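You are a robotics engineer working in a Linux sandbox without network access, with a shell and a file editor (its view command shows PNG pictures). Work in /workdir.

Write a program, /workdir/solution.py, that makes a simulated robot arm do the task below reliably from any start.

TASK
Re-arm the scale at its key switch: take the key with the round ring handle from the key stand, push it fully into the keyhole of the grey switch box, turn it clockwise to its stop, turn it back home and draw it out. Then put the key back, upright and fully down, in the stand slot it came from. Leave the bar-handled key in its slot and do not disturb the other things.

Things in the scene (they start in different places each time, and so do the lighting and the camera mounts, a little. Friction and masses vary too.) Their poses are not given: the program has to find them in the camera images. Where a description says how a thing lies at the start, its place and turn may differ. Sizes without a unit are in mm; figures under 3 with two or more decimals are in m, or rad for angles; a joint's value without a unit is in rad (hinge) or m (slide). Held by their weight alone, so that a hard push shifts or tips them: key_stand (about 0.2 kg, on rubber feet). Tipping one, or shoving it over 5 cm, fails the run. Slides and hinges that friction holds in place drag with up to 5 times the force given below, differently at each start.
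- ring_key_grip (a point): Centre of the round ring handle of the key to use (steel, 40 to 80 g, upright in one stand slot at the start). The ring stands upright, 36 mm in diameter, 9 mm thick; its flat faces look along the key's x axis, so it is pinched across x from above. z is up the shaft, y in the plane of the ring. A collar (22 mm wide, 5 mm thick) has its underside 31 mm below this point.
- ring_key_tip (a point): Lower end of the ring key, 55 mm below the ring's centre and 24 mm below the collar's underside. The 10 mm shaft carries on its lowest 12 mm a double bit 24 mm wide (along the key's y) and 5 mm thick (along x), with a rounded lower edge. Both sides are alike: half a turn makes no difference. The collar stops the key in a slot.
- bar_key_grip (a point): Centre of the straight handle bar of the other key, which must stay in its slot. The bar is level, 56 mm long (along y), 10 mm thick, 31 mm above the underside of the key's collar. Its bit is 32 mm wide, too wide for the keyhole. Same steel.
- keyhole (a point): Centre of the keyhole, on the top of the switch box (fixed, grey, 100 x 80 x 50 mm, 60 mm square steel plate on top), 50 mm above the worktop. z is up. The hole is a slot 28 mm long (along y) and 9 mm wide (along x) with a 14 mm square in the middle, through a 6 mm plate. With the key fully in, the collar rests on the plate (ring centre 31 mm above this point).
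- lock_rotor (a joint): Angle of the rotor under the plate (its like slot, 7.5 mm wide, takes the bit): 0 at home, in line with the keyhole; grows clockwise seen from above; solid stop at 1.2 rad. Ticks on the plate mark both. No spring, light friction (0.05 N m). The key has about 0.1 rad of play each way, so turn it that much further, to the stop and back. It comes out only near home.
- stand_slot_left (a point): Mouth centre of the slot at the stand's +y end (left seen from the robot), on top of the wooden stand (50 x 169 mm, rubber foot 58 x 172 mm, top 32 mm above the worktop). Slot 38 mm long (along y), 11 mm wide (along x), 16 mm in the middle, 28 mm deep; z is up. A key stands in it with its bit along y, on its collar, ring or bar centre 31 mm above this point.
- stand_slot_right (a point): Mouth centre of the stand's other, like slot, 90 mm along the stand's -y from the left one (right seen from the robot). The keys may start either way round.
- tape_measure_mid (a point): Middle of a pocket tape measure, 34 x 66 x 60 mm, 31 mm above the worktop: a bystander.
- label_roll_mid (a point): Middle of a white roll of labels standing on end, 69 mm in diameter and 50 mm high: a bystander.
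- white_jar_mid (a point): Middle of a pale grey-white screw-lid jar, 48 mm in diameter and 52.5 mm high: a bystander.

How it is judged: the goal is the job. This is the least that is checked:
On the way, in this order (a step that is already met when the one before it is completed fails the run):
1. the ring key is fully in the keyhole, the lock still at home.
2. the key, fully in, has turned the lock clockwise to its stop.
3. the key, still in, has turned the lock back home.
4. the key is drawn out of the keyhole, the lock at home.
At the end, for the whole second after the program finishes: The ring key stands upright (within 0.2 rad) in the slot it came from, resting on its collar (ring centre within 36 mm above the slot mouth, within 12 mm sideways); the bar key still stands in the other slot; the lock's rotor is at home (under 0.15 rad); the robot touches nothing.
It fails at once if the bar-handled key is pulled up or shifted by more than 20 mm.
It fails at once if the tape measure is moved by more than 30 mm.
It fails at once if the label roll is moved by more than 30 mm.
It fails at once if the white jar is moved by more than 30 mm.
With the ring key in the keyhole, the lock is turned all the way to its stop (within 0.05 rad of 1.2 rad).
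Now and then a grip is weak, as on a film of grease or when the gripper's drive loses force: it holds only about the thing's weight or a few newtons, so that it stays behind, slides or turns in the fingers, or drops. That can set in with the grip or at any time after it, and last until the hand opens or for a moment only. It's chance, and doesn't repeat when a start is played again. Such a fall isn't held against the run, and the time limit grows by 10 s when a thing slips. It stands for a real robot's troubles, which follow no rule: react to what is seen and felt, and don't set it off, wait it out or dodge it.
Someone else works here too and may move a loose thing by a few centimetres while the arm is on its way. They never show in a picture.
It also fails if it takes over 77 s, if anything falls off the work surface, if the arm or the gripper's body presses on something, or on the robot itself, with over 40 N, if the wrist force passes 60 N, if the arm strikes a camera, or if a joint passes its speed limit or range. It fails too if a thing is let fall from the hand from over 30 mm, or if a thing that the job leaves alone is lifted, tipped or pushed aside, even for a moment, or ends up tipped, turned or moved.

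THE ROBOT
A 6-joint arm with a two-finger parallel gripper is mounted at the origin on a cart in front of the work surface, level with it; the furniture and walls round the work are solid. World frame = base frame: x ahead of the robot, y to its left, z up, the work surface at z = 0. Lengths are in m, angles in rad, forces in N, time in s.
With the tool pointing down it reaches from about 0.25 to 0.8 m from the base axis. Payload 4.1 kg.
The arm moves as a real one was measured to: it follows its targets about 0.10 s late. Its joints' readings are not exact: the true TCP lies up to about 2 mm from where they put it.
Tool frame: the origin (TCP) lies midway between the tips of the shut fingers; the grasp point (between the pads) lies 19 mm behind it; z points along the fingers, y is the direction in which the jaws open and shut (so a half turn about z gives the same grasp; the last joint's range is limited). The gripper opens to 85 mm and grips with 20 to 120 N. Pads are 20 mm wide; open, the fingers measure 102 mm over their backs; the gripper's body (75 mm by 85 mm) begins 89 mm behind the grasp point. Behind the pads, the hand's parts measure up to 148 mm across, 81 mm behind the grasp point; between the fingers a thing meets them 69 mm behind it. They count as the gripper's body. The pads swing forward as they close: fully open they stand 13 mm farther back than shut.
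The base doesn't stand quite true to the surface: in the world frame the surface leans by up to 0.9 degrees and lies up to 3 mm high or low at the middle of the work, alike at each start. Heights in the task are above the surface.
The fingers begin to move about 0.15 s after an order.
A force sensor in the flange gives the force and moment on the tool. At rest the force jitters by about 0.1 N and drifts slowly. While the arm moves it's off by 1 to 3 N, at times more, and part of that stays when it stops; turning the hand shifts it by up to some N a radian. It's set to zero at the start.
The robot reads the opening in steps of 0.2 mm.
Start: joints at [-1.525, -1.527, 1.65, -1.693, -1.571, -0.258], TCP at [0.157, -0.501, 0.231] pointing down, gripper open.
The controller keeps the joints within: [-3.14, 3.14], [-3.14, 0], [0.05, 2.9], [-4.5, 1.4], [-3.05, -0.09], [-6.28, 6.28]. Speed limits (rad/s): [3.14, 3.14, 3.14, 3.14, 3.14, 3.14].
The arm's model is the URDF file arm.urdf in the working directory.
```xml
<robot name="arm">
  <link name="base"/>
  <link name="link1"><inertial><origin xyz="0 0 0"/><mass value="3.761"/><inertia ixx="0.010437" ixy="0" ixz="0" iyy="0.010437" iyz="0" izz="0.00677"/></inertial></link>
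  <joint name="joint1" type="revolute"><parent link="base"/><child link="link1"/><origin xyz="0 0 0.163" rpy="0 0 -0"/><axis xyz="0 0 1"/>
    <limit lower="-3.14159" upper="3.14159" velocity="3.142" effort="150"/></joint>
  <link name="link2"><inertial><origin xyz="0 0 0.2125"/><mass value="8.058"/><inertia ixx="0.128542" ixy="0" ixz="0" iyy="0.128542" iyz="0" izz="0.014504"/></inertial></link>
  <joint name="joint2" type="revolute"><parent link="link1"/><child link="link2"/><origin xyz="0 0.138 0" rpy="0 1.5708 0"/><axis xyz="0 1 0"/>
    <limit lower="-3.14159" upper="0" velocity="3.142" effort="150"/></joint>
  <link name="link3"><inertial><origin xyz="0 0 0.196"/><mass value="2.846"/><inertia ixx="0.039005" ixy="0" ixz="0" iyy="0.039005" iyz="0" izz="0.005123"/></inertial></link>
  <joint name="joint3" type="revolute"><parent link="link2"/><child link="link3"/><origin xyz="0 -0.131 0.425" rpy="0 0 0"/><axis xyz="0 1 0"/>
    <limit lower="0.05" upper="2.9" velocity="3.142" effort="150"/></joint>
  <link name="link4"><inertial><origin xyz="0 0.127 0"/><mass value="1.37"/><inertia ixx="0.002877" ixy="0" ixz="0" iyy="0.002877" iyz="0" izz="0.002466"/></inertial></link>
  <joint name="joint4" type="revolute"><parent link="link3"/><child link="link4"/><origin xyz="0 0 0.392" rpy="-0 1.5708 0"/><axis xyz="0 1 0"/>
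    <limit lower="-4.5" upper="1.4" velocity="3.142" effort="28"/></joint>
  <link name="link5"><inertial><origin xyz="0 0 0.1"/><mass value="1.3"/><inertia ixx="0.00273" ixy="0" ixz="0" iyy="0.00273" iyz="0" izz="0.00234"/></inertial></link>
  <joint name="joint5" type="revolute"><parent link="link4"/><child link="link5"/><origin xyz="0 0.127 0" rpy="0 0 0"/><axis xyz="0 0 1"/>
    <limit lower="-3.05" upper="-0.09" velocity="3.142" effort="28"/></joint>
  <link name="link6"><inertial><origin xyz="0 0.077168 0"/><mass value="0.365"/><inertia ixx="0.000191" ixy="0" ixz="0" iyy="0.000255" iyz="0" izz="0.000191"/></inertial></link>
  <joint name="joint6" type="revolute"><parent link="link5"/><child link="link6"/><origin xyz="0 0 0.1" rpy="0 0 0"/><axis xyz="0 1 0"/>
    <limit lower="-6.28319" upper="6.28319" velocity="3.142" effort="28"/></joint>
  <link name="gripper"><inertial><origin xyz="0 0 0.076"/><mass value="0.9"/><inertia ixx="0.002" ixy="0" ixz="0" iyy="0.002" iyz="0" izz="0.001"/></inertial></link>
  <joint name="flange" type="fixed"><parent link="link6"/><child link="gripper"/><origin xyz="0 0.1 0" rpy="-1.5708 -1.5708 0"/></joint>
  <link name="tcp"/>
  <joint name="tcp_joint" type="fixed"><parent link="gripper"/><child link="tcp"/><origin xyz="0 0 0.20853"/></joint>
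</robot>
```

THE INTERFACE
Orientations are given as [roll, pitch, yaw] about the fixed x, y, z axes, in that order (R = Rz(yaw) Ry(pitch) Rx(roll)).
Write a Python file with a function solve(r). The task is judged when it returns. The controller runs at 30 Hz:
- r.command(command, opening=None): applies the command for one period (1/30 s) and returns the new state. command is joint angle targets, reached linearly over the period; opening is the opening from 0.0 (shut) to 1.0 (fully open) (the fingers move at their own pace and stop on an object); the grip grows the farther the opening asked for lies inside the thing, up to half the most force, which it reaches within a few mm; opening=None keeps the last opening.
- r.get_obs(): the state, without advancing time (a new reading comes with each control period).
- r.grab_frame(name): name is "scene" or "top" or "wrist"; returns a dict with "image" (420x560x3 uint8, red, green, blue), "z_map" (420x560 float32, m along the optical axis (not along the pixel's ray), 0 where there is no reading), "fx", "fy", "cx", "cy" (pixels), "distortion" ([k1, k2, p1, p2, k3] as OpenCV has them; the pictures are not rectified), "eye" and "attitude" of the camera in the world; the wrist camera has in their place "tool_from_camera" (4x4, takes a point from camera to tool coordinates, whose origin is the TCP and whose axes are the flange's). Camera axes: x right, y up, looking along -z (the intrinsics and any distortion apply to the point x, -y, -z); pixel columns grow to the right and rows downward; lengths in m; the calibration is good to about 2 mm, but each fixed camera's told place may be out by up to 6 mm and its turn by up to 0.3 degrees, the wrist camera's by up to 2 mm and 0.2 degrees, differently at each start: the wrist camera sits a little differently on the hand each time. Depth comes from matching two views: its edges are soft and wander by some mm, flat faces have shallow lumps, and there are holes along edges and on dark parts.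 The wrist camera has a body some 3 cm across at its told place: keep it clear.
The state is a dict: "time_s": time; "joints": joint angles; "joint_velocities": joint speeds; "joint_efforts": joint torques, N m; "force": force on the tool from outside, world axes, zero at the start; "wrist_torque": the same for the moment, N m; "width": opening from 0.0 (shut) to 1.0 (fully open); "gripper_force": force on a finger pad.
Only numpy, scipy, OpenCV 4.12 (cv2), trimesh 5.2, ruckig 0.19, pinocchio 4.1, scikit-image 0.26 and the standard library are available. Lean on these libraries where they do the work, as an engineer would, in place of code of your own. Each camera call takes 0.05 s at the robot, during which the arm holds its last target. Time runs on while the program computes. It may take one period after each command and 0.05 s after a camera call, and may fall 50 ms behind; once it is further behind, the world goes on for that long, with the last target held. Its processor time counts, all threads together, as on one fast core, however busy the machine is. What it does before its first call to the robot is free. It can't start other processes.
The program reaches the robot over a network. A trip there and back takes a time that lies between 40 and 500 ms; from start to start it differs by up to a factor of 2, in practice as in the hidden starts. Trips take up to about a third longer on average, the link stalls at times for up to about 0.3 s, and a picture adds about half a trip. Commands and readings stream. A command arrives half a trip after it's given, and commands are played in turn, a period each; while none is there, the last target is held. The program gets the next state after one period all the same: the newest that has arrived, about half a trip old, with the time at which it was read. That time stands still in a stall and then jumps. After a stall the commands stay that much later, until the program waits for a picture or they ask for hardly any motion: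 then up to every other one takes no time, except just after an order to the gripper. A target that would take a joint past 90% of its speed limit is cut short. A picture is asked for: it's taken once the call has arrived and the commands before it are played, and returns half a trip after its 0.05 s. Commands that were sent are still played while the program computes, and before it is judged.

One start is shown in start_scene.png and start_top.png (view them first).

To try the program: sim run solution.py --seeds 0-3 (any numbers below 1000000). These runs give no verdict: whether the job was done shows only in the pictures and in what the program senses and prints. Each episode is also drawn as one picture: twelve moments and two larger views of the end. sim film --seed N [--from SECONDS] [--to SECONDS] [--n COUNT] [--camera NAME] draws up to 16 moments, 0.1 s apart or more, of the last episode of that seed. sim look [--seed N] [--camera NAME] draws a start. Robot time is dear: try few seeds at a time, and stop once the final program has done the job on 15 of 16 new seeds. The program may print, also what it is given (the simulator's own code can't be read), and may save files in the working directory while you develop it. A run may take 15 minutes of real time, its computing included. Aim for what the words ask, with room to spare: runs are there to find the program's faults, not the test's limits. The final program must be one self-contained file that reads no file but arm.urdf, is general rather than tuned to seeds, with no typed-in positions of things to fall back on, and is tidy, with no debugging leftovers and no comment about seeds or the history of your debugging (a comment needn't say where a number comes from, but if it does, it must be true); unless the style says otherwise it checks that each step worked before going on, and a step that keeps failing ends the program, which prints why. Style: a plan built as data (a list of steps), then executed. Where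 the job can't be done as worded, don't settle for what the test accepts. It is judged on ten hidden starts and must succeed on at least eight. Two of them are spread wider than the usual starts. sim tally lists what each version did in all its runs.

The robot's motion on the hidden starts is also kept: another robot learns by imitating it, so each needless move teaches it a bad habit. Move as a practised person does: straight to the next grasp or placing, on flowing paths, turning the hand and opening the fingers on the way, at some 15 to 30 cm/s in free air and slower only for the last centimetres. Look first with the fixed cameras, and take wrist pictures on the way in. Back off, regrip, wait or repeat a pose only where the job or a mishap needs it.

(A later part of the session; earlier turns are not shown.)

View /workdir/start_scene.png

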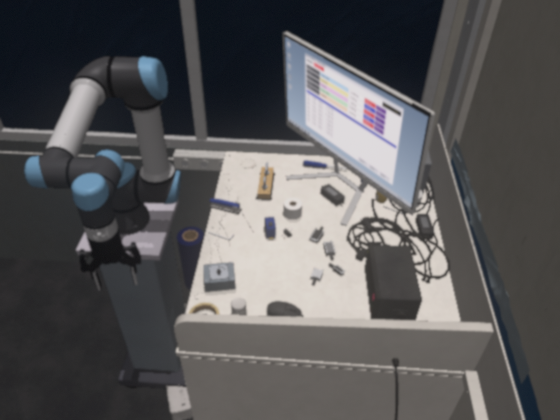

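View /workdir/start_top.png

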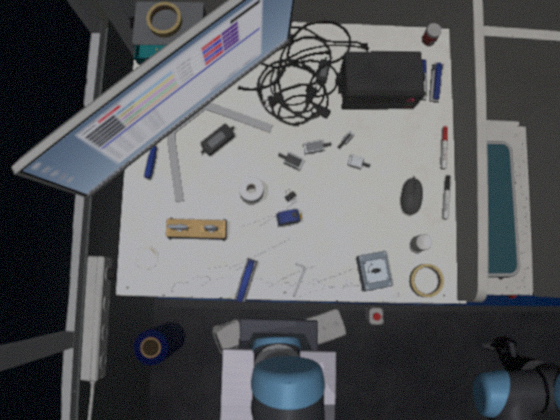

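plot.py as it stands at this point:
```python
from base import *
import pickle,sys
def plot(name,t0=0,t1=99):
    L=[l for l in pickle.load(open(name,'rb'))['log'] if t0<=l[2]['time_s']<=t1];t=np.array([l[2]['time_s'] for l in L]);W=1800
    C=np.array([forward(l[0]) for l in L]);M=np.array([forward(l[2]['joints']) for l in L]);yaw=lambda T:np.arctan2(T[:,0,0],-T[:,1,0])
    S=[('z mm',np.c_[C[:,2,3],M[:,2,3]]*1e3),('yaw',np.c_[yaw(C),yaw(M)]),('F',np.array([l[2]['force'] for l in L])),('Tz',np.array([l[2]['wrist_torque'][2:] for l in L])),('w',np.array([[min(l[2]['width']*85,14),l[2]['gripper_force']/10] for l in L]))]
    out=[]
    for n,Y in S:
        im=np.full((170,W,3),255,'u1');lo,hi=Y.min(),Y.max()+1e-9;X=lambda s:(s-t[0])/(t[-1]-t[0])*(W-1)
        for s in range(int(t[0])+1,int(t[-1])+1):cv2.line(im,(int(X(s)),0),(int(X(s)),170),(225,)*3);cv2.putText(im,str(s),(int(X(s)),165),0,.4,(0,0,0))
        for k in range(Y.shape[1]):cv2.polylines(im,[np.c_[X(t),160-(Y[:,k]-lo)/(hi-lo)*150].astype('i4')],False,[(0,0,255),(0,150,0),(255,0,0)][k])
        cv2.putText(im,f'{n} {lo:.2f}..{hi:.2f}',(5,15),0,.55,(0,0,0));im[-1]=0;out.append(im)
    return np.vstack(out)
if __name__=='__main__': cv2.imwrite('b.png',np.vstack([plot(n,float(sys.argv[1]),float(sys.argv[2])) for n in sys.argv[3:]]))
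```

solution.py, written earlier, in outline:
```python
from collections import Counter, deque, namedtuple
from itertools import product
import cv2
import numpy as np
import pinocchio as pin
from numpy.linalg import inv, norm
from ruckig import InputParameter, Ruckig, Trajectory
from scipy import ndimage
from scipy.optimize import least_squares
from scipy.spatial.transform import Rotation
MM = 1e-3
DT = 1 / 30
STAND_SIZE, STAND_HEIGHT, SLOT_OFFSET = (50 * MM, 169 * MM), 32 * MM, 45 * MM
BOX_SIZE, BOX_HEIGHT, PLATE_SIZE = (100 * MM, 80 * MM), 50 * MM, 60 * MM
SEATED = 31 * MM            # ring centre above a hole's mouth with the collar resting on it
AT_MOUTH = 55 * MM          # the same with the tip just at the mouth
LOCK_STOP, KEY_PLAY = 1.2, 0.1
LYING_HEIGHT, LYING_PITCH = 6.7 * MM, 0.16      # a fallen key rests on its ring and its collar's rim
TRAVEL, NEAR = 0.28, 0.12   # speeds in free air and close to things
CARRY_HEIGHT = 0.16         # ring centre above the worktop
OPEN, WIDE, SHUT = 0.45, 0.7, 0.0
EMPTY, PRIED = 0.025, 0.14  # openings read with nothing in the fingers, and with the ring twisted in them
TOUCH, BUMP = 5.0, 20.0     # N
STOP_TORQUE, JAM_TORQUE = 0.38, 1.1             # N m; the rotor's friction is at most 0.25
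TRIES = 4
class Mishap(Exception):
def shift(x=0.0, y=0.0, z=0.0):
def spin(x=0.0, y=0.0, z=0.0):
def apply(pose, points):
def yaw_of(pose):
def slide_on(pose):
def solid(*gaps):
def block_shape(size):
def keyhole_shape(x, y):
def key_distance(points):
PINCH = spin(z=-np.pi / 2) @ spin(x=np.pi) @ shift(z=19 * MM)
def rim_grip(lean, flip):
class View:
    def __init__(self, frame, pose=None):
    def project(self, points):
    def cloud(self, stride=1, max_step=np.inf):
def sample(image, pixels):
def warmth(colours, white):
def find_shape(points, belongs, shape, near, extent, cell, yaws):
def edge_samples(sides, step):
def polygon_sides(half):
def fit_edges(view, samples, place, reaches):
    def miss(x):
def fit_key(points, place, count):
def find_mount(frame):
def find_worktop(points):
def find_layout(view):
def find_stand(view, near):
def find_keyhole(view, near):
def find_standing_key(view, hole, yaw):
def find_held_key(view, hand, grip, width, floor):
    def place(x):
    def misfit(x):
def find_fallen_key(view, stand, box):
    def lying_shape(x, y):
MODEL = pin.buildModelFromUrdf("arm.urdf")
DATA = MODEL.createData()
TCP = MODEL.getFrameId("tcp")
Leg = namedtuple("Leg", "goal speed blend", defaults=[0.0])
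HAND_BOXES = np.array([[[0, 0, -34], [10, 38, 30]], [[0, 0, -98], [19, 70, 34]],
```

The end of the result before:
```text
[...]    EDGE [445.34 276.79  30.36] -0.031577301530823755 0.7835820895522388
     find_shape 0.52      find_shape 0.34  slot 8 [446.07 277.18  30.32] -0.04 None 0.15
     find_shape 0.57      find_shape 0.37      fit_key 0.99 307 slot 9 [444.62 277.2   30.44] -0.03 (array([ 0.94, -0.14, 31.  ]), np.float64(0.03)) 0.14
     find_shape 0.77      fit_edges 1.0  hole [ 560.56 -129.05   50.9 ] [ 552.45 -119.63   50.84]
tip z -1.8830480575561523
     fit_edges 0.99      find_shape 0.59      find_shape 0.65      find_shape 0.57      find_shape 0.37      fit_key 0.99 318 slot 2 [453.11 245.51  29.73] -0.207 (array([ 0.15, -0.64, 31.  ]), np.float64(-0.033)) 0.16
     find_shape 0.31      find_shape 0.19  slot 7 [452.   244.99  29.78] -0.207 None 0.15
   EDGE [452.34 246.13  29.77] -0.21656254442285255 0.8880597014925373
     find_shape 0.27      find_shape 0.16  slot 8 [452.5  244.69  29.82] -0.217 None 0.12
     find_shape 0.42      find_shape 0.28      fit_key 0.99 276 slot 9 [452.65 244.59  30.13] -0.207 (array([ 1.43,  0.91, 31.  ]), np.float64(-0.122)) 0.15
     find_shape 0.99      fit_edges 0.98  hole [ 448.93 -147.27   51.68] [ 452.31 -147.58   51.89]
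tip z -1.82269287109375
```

```bash
cd /workdir; cat > dbg.py <<'E'

np.set_printoptions(precision=1,suppress=True)
def _wrap(st):
    def f(job,*a):
        st.action(job,*a); s=job.arm.state; x=''
        if job.grip is not None and job.key_in:
            k=job.key_over(job.key_in); x=f"h={k[2,3]*1e3:.1f} yaw={yaw_of(k):.2f}"
        print(f"[{st.action.__name__} {s['time_s']:.1f}s w={s['width']*85:.1f} g={s['gripper_force']:.0f} Tz={s['wrist_torque'][2]:.2f} {x} {'SLID' if job.slid else ''}]",end=' ')
    return st._replace(action=f)
PLAN=[_wrap(s) for s in PLAN]
_fh=find_held_key
def find_held_key(v,h,g,w,fl):
    r=_fh(v,h,g,w,fl);e=np.array([[0,0,0],[0,0,-.055]]);print('held',(apply(inv(r),e)-apply(inv(g),e))[:,::2].ravel()*1e3,end=' ');return r
_fs=find_standing_key
def find_standing_key(v,h,y):
    r=_fs(v,h,y);print('standing',h[:3,3]*1e3,None if r is None else ((inv(h)@r)[:2,3]*1e3,round(float(yaw_of(inv(h)@r)),2)),end=' ');return r
E
cat solution.py dbg.py rec.py > dev.py; sim run dev.py --seeds 0-5
```

```text
seed 0: ran (27.56 s, 0.6 s of it while the program computed)
  peaks (forces smoothed over 0.04 s; joint_speed as a share of its limit): {'wrist_N': 18.81, 'joint_speed': 0.37}
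  printed:
    [survey 0.0s w=85.0 g=0 Tz=0.00  ] standing [442.6 262.4  32.8] (array([1.2, 1. ]), -0.2) [take 5.9s w=6.2 g=62 Tz=0.01 h=31.0 yaw=-0.00 ] held [1.  1.  2.9 0.9] [carry 8.8s w=6.2 g=62 Tz=-0.00  ] [insert 12.2s w=6.2 g=63 Tz=-0.02 h=31.3 yaw=-0.00 ] [turn 13.9s w=6.2 g=63 Tz=0.46 h=31.3 yaw=-1.37 ] [turn 15.8s w=6.2 g=63 Tz=-0.52 h=31.3 yaw=0.17 ] held [1.3 1.2 3.8 1.2] [carry 20.2s w=6.2 g=62 Tz=0.01  SLID] [insert 24.4s w=6.2 g=63 Tz=0.02 h=30.2 yaw=0.00 SLID] standing [442.  261.4  33.3] (array([2.9, 2.3]), -0.07) [release 26.1s w=38.3 g=0 Tz=-0.00  SLID] Done: the lock was turned to its stop and back, and the ring key stands in its slot.
    d/r_37746.pkl
seed 1: ran (26.23 s, 0.64 s of it while the program computed)
  peaks (forces smoothed over 0.04 s; joint_speed as a share of its limit): {'wrist_N': 12.2, 'joint_speed': 0.37}
  printed:
    [survey 0.0s w=85.0 g=0 Tz=0.00  ] standing [445.4 277.2  30.4] (array([0.6, 0.2]), -0.12) [take 6.0s w=6.2 g=63 Tz=-0.02 h=31.0 yaw=0.00 ] held [ 0.8  0.2 -1.   0.1] [carry 8.8s w=6.2 g=62 Tz=0.01  ] [insert 12.2s w=6.2 g=63 Tz=-0.01 h=31.5 yaw=-0.00 ] [turn 13.9s w=6.2 g=63 Tz=0.40 h=31.5 yaw=-1.37 ] [turn 15.8s w=6.2 g=63 Tz=-0.52 h=31.5 yaw=0.17 ] held [0.7 0.1 0.1 0.1] [carry 20.1s w=6.2 g=62 Tz=-0.02  ] [insert 23.4s w=6.2 g=63 Tz=-0.02 h=31.5 yaw=-0.00 ] standing [444.4 277.2  30.5] (array([ 2.5, -0.6]), -0.11) [release 24.8s w=38.3 g=0 Tz=-0.00  ] Done: the lock was turned to its stop and back, and the ring key stands in its slot.
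    d/r_37719.pkl
seed 2: ran (26.32 s, 0.65 s of it while the program computed)
  peaks (forces smoothed over 0.04 s; joint_speed as a share of its limit): {'wrist_N': 10.21, 'joint_speed': 0.37}
  printed:
    [survey 0.0s w=85.0 g=0 Tz=0.00  ] standing [452.7 244.6  29.8] (array([-0.2,  1.4]), -0.06) [take 6.1s w=6.4 g=63 Tz=0.01 h=31.0 yaw=-0.00 ] held [-0.4 -0.5 -1.  -0.5] [carry 8.9s w=6.4 g=62 Tz=0.01  ] [insert 12.2s w=6.4 g=63 Tz=0.02 h=31.5 yaw=0.00 ] [turn 13.9s w=6.4 g=63 Tz=0.46 h=31.5 yaw=-1.37 ] [turn 15.8s w=6.4 g=63 Tz=-0.48 h=31.5 yaw=0.17 ] held [-0.5 -0.5 -0.5 -0.5] [carry 20.1s w=6.4 g=62 Tz=0.02  ] [insert 23.4s w=6.4 g=63 Tz=0.00 h=31.5 yaw=0.00 ] standing [451.7 244.8  30.2] (array([1.1, 1.3]), -0.02) [release 24.8s w=38.3 g=0 Tz=0.01  ] Done: the lock was turned to its stop and back, and the ring key stands in its slot.
    d/r_36379.pkl
seed 3: ran (26.69 s, 0.68 s of it while the program computed)
  peaks (forces smoothed over 0.04 s; joint_speed as a share of its limit): {'wrist_N': 12.91, 'joint_speed': 0.37}
  printed:
    [survey 0.0s w=85.0 g=0 Tz=0.01  ] standing [478.3 238.9  30.8] (array([0.5, 0.1]), -0.06) [take 5.9s w=6.2 g=63 Tz=-0.01 h=31.0 yaw=0.00 ] held [-0.2  0.2 -0.2  0.2] [carry 9.0s w=6.2 g=62 Tz=-0.00  ] [insert 12.3s w=6.2 g=63 Tz=-0.00 h=31.8 yaw=-0.00 ] [turn 14.0s w=6.2 g=63 Tz=0.44 h=31.8 yaw=-1.37 ] [turn 16.1s w=6.2 g=63 Tz=-0.47 h=31.8 yaw=0.17 ] held [ 0.1  0.3 -0.9  0.3] [carry 20.5s w=6.2 g=62 Tz=0.00  ] [insert 23.8s w=6.2 g=63 Tz=-0.02 h=31.5 yaw=0.00 ] standing [478.3 238.9  30.9] (array([ 0.5, -0.1]), 0.01) [release 25.2s w=38.3 g=0 Tz=0.00  ] Done: the lock was turned to its stop and back, and the ring key stands in its slot.
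    d/r_37898.pkl
seed 4: ran (27.3 s, 0.62 s of it while the program computed)
  peaks (forces smoothed over 0.04 s; joint_speed as a share of its limit): {'wrist_N': 10.82, 'joint_speed': 0.37}
  printed:
    [survey 0.0s w=85.0 g=0 Tz=0.01  ] standing [397.8 314.5  30.5] (array([0.2, 0.1]), 0.0) [take 6.2s w=6.2 g=63 Tz=-0.01 h=31.0 yaw=0.00 ] held [0.6 0.1 1.1 0.1] [carry 9.4s w=6.2 g=62 Tz=0.00  ] [insert 12.8s w=6.2 g=63 Tz=-0.01 h=31.3 yaw=-0.00 ] [turn 14.5s w=6.2 g=63 Tz=0.41 h=31.3 yaw=-1.37 ] [turn 16.4s w=6.2 g=63 Tz=-0.52 h=31.3 yaw=0.17 ] held [ 0.4 -0.1  0.2 -0.1] [carry 21.0s w=6.2 g=62 Tz=0.00  ] [insert 24.4s w=6.2 g=63 Tz=-0.01 h=31.3 yaw=0.00 ] standing [397.9 314.5  30.6] (array([ 0.4, -0.7]), -0.03) [release 25.8s w=38.3 g=0 Tz=-0.01  ] Done: the lock was turned to its stop and back, and the ring key stands in its slot.
    d/r_37934.pkl
seed 5: ran (26.54 s, 0.88 s of it while the program computed)
  peaks (forces smoothed over 0.04 s; joint_speed as a share of its limit): {'wrist_N': 14.12, 'joint_speed': 0.37}
  printed:
    [survey 0.0s w=85.0 g=0 Tz=-0.00  ] standing [488.8 135.1  29.8] (array([-0. ,  1.7]), -0.04) [take 6.1s w=6.4 g=62 Tz=-0.04 h=31.0 yaw=-0.00 ] held [ 0.8 -0.6 -0.8 -0.6] [carry 8.8s w=6.4 g=62 Tz=-0.02  ] [insert 12.3s w=6.4 g=63 Tz=-0.03 h=31.2 yaw=0.00 ] [turn 14.1s w=6.4 g=62 Tz=0.51 h=31.2 yaw=-1.37 ] [turn 16.1s w=6.4 g=63 Tz=-0.51 h=31.2 yaw=0.17 ] held [ 1.  -0.6 -0.5 -0.6] [carry 20.1s w=6.4 g=62 Tz=-0.02  ] [insert 23.6s w=6.4 g=63 Tz=-0.03 h=31.3 yaw=0.00 ] standing [488.8 135.1  30. ] (array([ 0.8, -1.1]), 0.0) [release 25.1s w=38.3 g=0 Tz=-0.03  ] Done: the lock was turned to its stop and back, and the ring key stands in its slot.
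    d/r_35410.pkl
seed 0 drawn, picture: /workdir/pics/film_20_0.png
seed 1 drawn, picture: /workdir/pics/film_20_1.png
seed 2 drawn, picture: /workdir/pics/film_20_2.png
seed 3 drawn, picture: /workdir/pics/film_20_3.png
seed 4 drawn, picture: /workdir/pics/film_20_4.png
seed 5 drawn, picture: /workdir/pics/film_20_5.png
6 run
```

View /workdir/pics/film_20_0.png

```bash
cd /workdir; python3 plot.py 3 40 d/r_37746.pkl; cat > t9.py <<'E'
from solution import *
import pickle,sys
rows=[]
for n in sys.argv[1:]:
    p=pickle.load(open(n,'rb'))['pics'];m=find_mount(p[1][1]);ims=[]
    for k in(2,3,4,5):
        im=cv2.resize(p[k][1]['image'][160:280,205:295,::-1],None,fx=5,fy=5,interpolation=cv2.INTER_CUBIC)
        if k in(3,4):
            for u in View(p[k][1],m).project(apply(inv(PINCH),np.array([[a,-12,z] for a in(-2.5,2.5) for z in(-43,-53)]+[[0,-17.3,-5]])*MM)):cv2.circle(im,tuple(np.round((u-[205,160]+.5)*5-.5).astype(int)),2,(0,0,255),-1)
        ims.append(im);print((forward(p[k][2]['joints'])-forward(p[k][3]))[:3,3]*1e3)
    rows.append(np.hstack(ims))
cv2.imwrite('a.png',np.vstack(rows))
E
python3 t9.py d/r_37746.pkl d/r_37719.pkl
```

View /workdir/a.png

View /workdir/b.png

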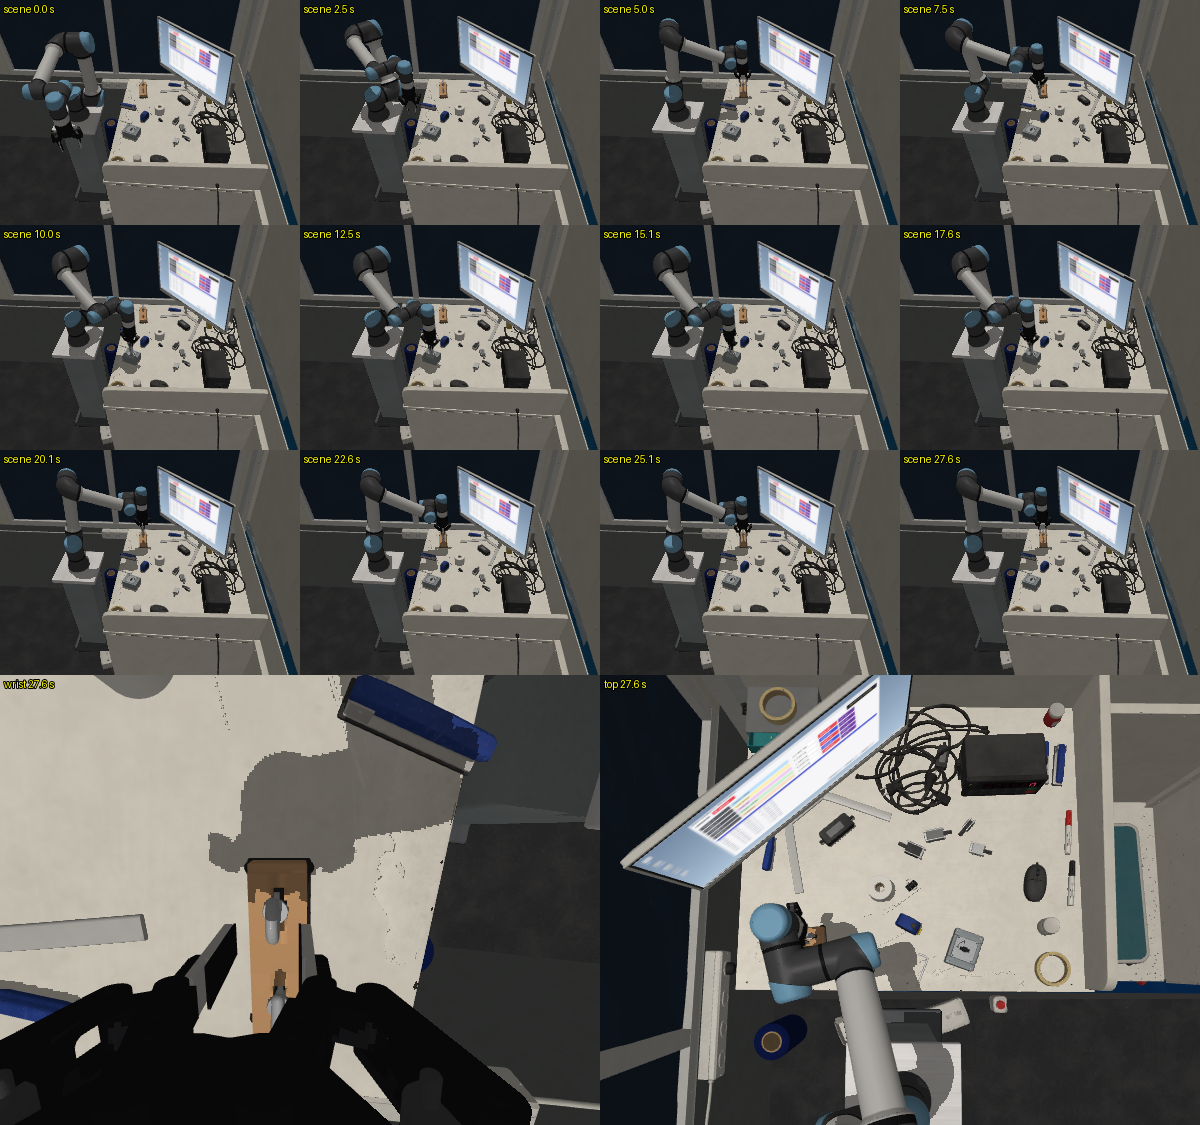

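```text
[-0.02732678 -0.02539998 -0.03285063]
[-0.0764101   0.04471284 -0.07768575]
[-0.0793767  -0.01893445 -0.03872015]
[ 0.05668231  0.01376516 -0.00425063]
[-0.06790866 -0.05640759 -0.04408967]
[-0.05957419  0.02036114 -0.05976177]
[-0.10790464 -0.03093477 -0.06591857]
[ 0.04064827  0.00889453 -0.00827841]
```

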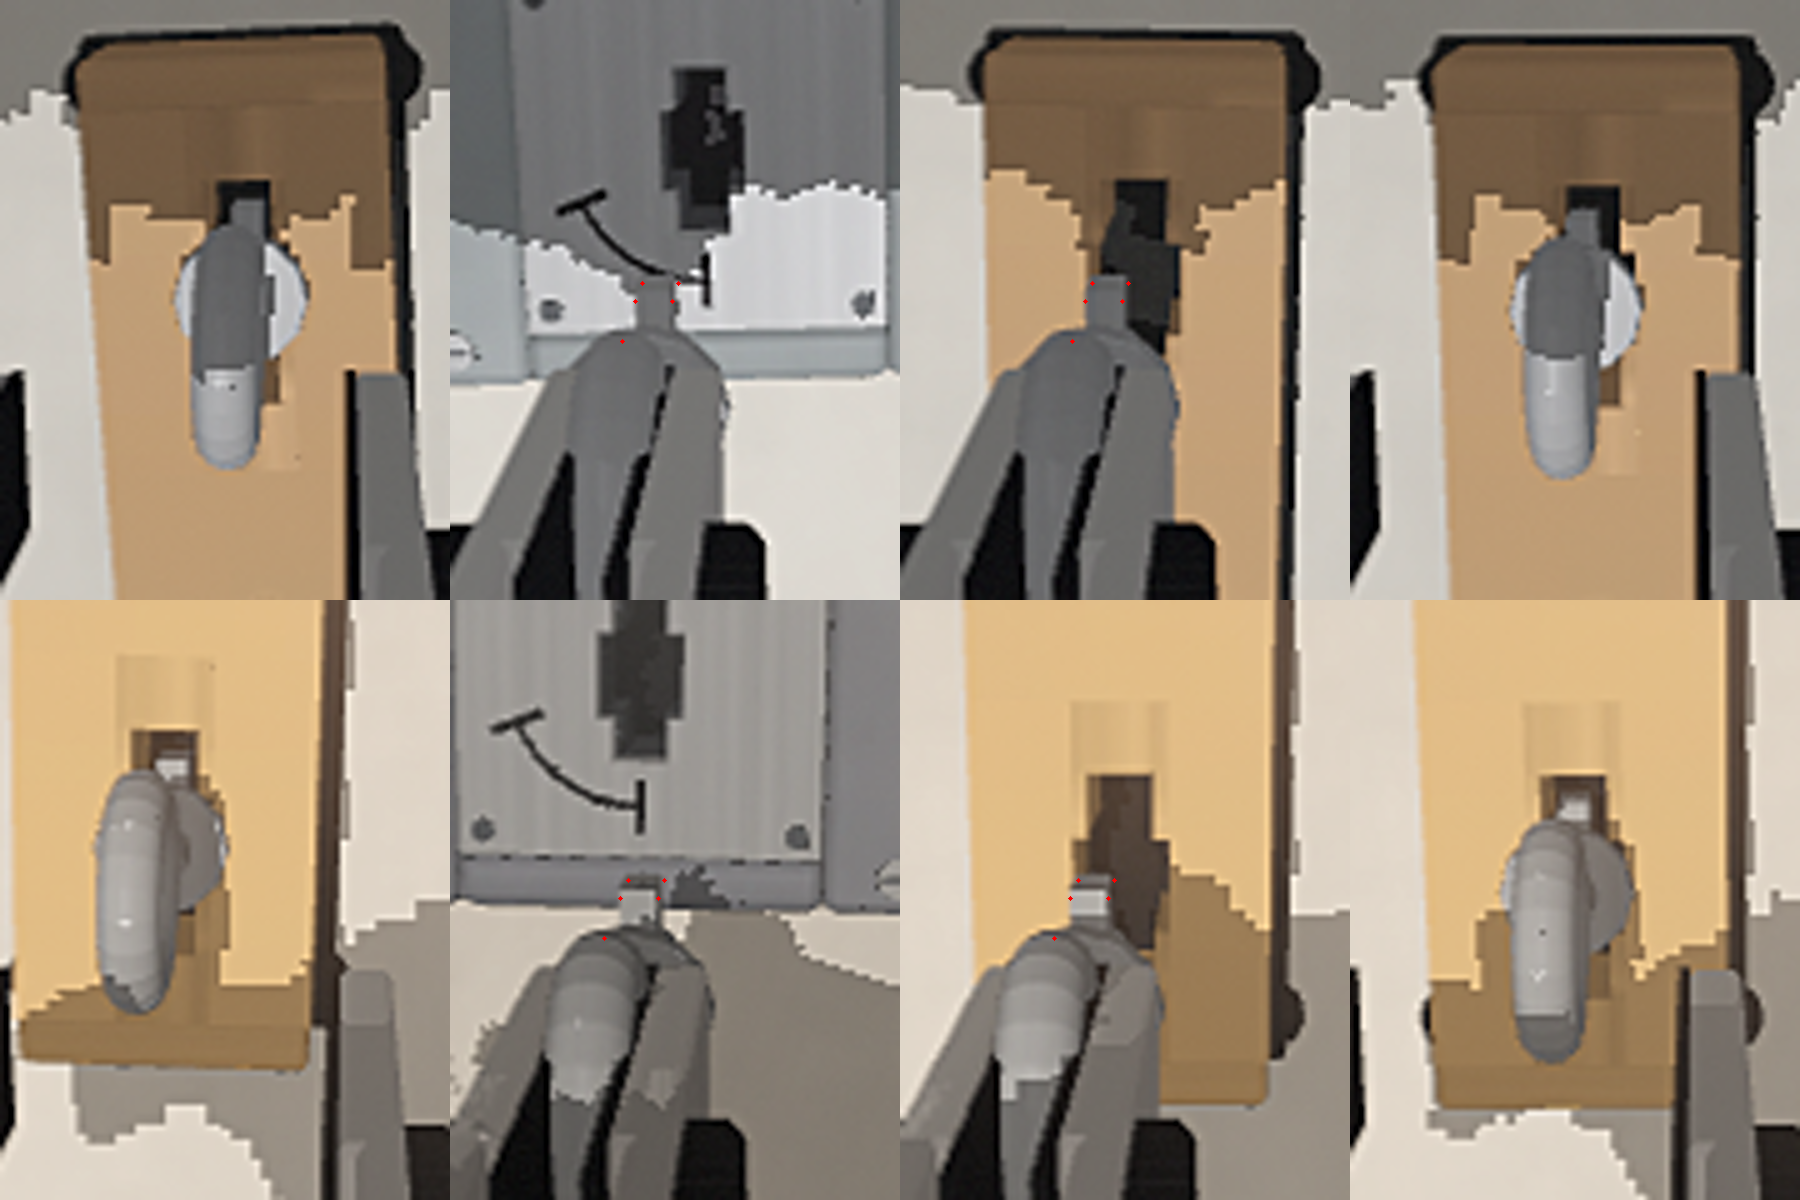

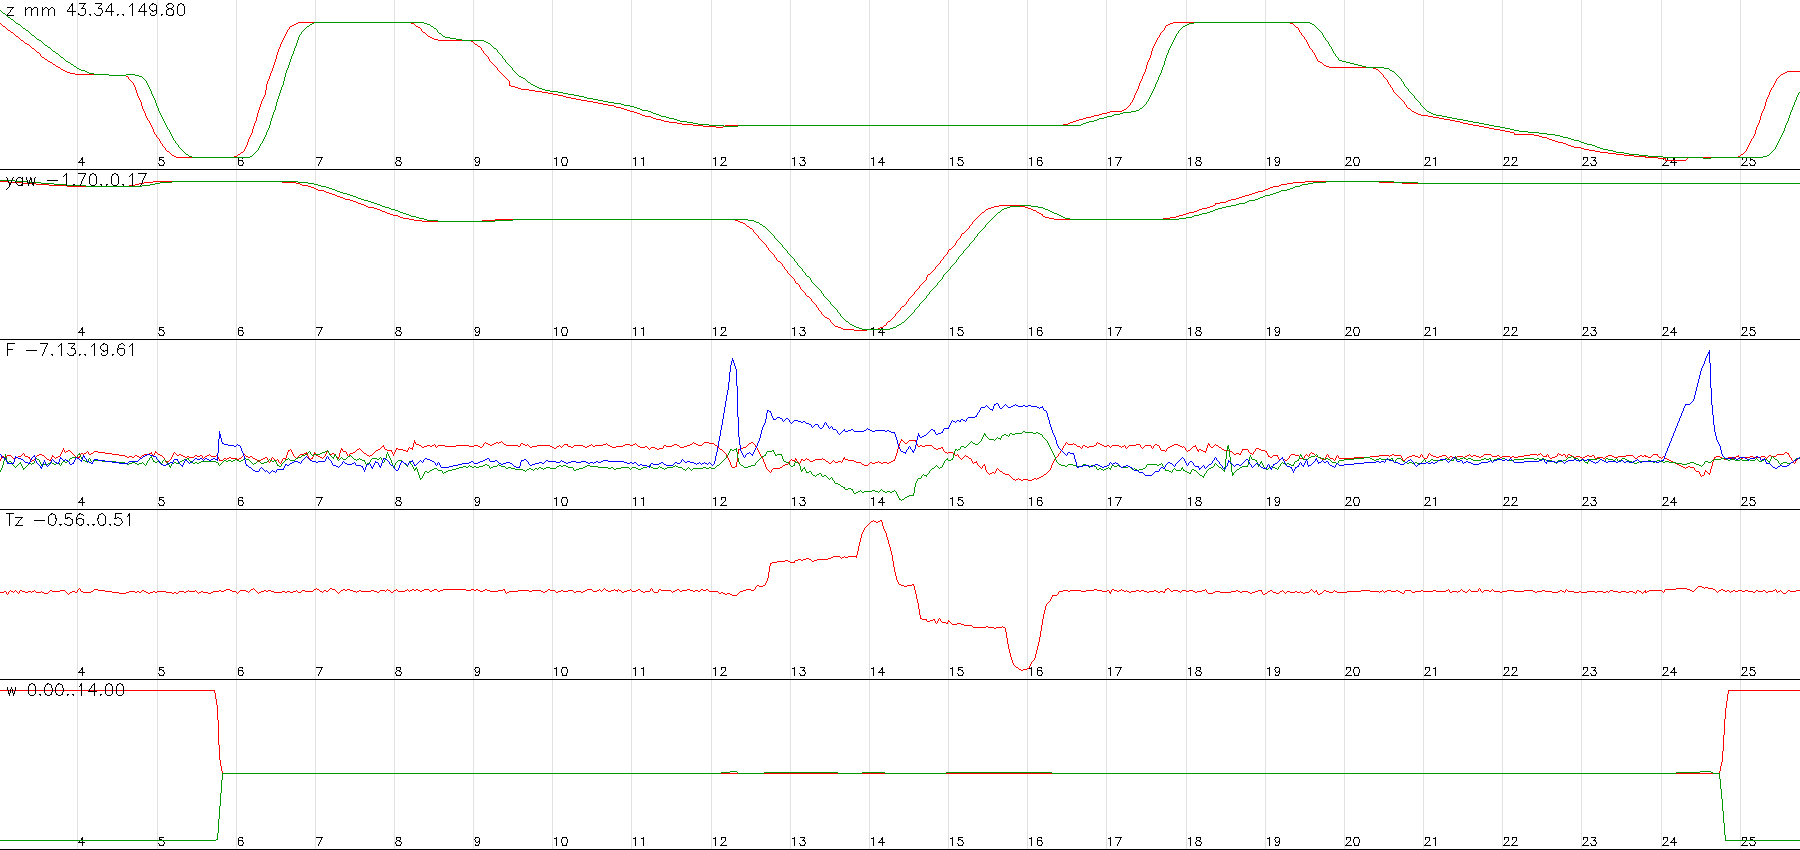

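```bash
cd /workdir; export OMP_NUM_THREADS=1 OPENBLAS_NUM_THREADS=1; cat > t10.py <<'E'
from solution import *
import pickle,glob
np.set_printoptions(precision=2,suppress=True)
for n in sorted(glob.glob('d/r_*.pkl')):
    p=pickle.load(open(n,'rb'))['pics'];m=find_mount(p[1][1]);st,box,side=find_layout(View(p[0][1]))
    v=View(p[2][1],forward(p[2][2]['joints'])@m);hole=find_stand(v,st)@shift(y=side*.045);o=[]
    for ms,lo in((.006,-6),(.012,0),(1,4),(1,9)):
        P=apply(inv(hole),v.cloud(max_step=ms)[0]);P=P[(norm(P[:,:2],axis=1)<.025)&(P[:,2]>SEATED+lo*MM)&(P[:,2]<SEATED+.03)]
        mid=P[:,:2].mean(0);a=np.linalg.svd(P[:,:2]-mid,full_matrices=False)[2][1];y=np.arctan(a[1]/a[0])
        k,s=fit_key(P,slide_on(shift(*mid,SEATED)),3);o.append(f"{y:5.2f} {yaw_of(k):5.2f} ({k[0,3]*1e3:4.1f} {k[1,3]*1e3:4.1f}) {s:.2f} {np.percentile(P[:,2],97)*1e3:.1f}")
    print(' | '.join(o))
E
python3 t10.py
```

```text
-0.03 -0.04 (-0.0  1.7) 0.99 49.3 | -0.02 -0.08 ( 0.0  1.9) 0.98 49.2 |  0.02 -0.06 ( 0.0  1.7) 0.90 49.3 |  0.04 -0.05 (-0.1  1.6) 0.95 49.4
-0.01 -0.06 (-0.2  1.4) 0.99 49.3 | -0.00 -0.07 (-0.2  1.4) 0.99 49.3 | -0.03 -0.05 (-0.3  1.2) 0.96 49.2 | -0.02 -0.05 (-0.3  1.3) 0.98 49.2
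-0.01 -0.12 ( 0.6  0.2) 0.99 49.1 |  0.01 -0.10 ( 0.7  0.3) 0.95 49.0 | -0.07 -0.09 ( 0.5  0.1) 0.90 49.1 | -0.12 -0.11 ( 0.5  0.0) 0.95 49.2
-0.10 -0.20 ( 1.2  1.0) 0.97 48.7 | -0.09 -0.18 ( 1.1  1.1) 0.94 48.7 | -0.09 -0.16 ( 0.8  1.0) 0.84 49.4 | -0.09 -0.13 ( 0.9  0.7) 0.87 51.2
 0.03 -0.06 ( 0.5  0.1) 0.97 48.9 |  0.01  0.01 ( 0.4 -0.0) 0.95 48.7 |  0.02 -0.04 ( 0.1 -0.2) 0.85 49.3 |  0.00 -0.05 ( 0.0 -0.4) 0.91 49.5
-0.02  0.00 ( 0.2  0.1) 0.98 49.5 | -0.02  0.02 ( 0.2  0.1) 0.96 49.4 | -0.11  0.01 ( 0.1  0.1) 0.89 50.0 | -0.10  0.02 ( 0.1  0.1) 0.91 50.2
```

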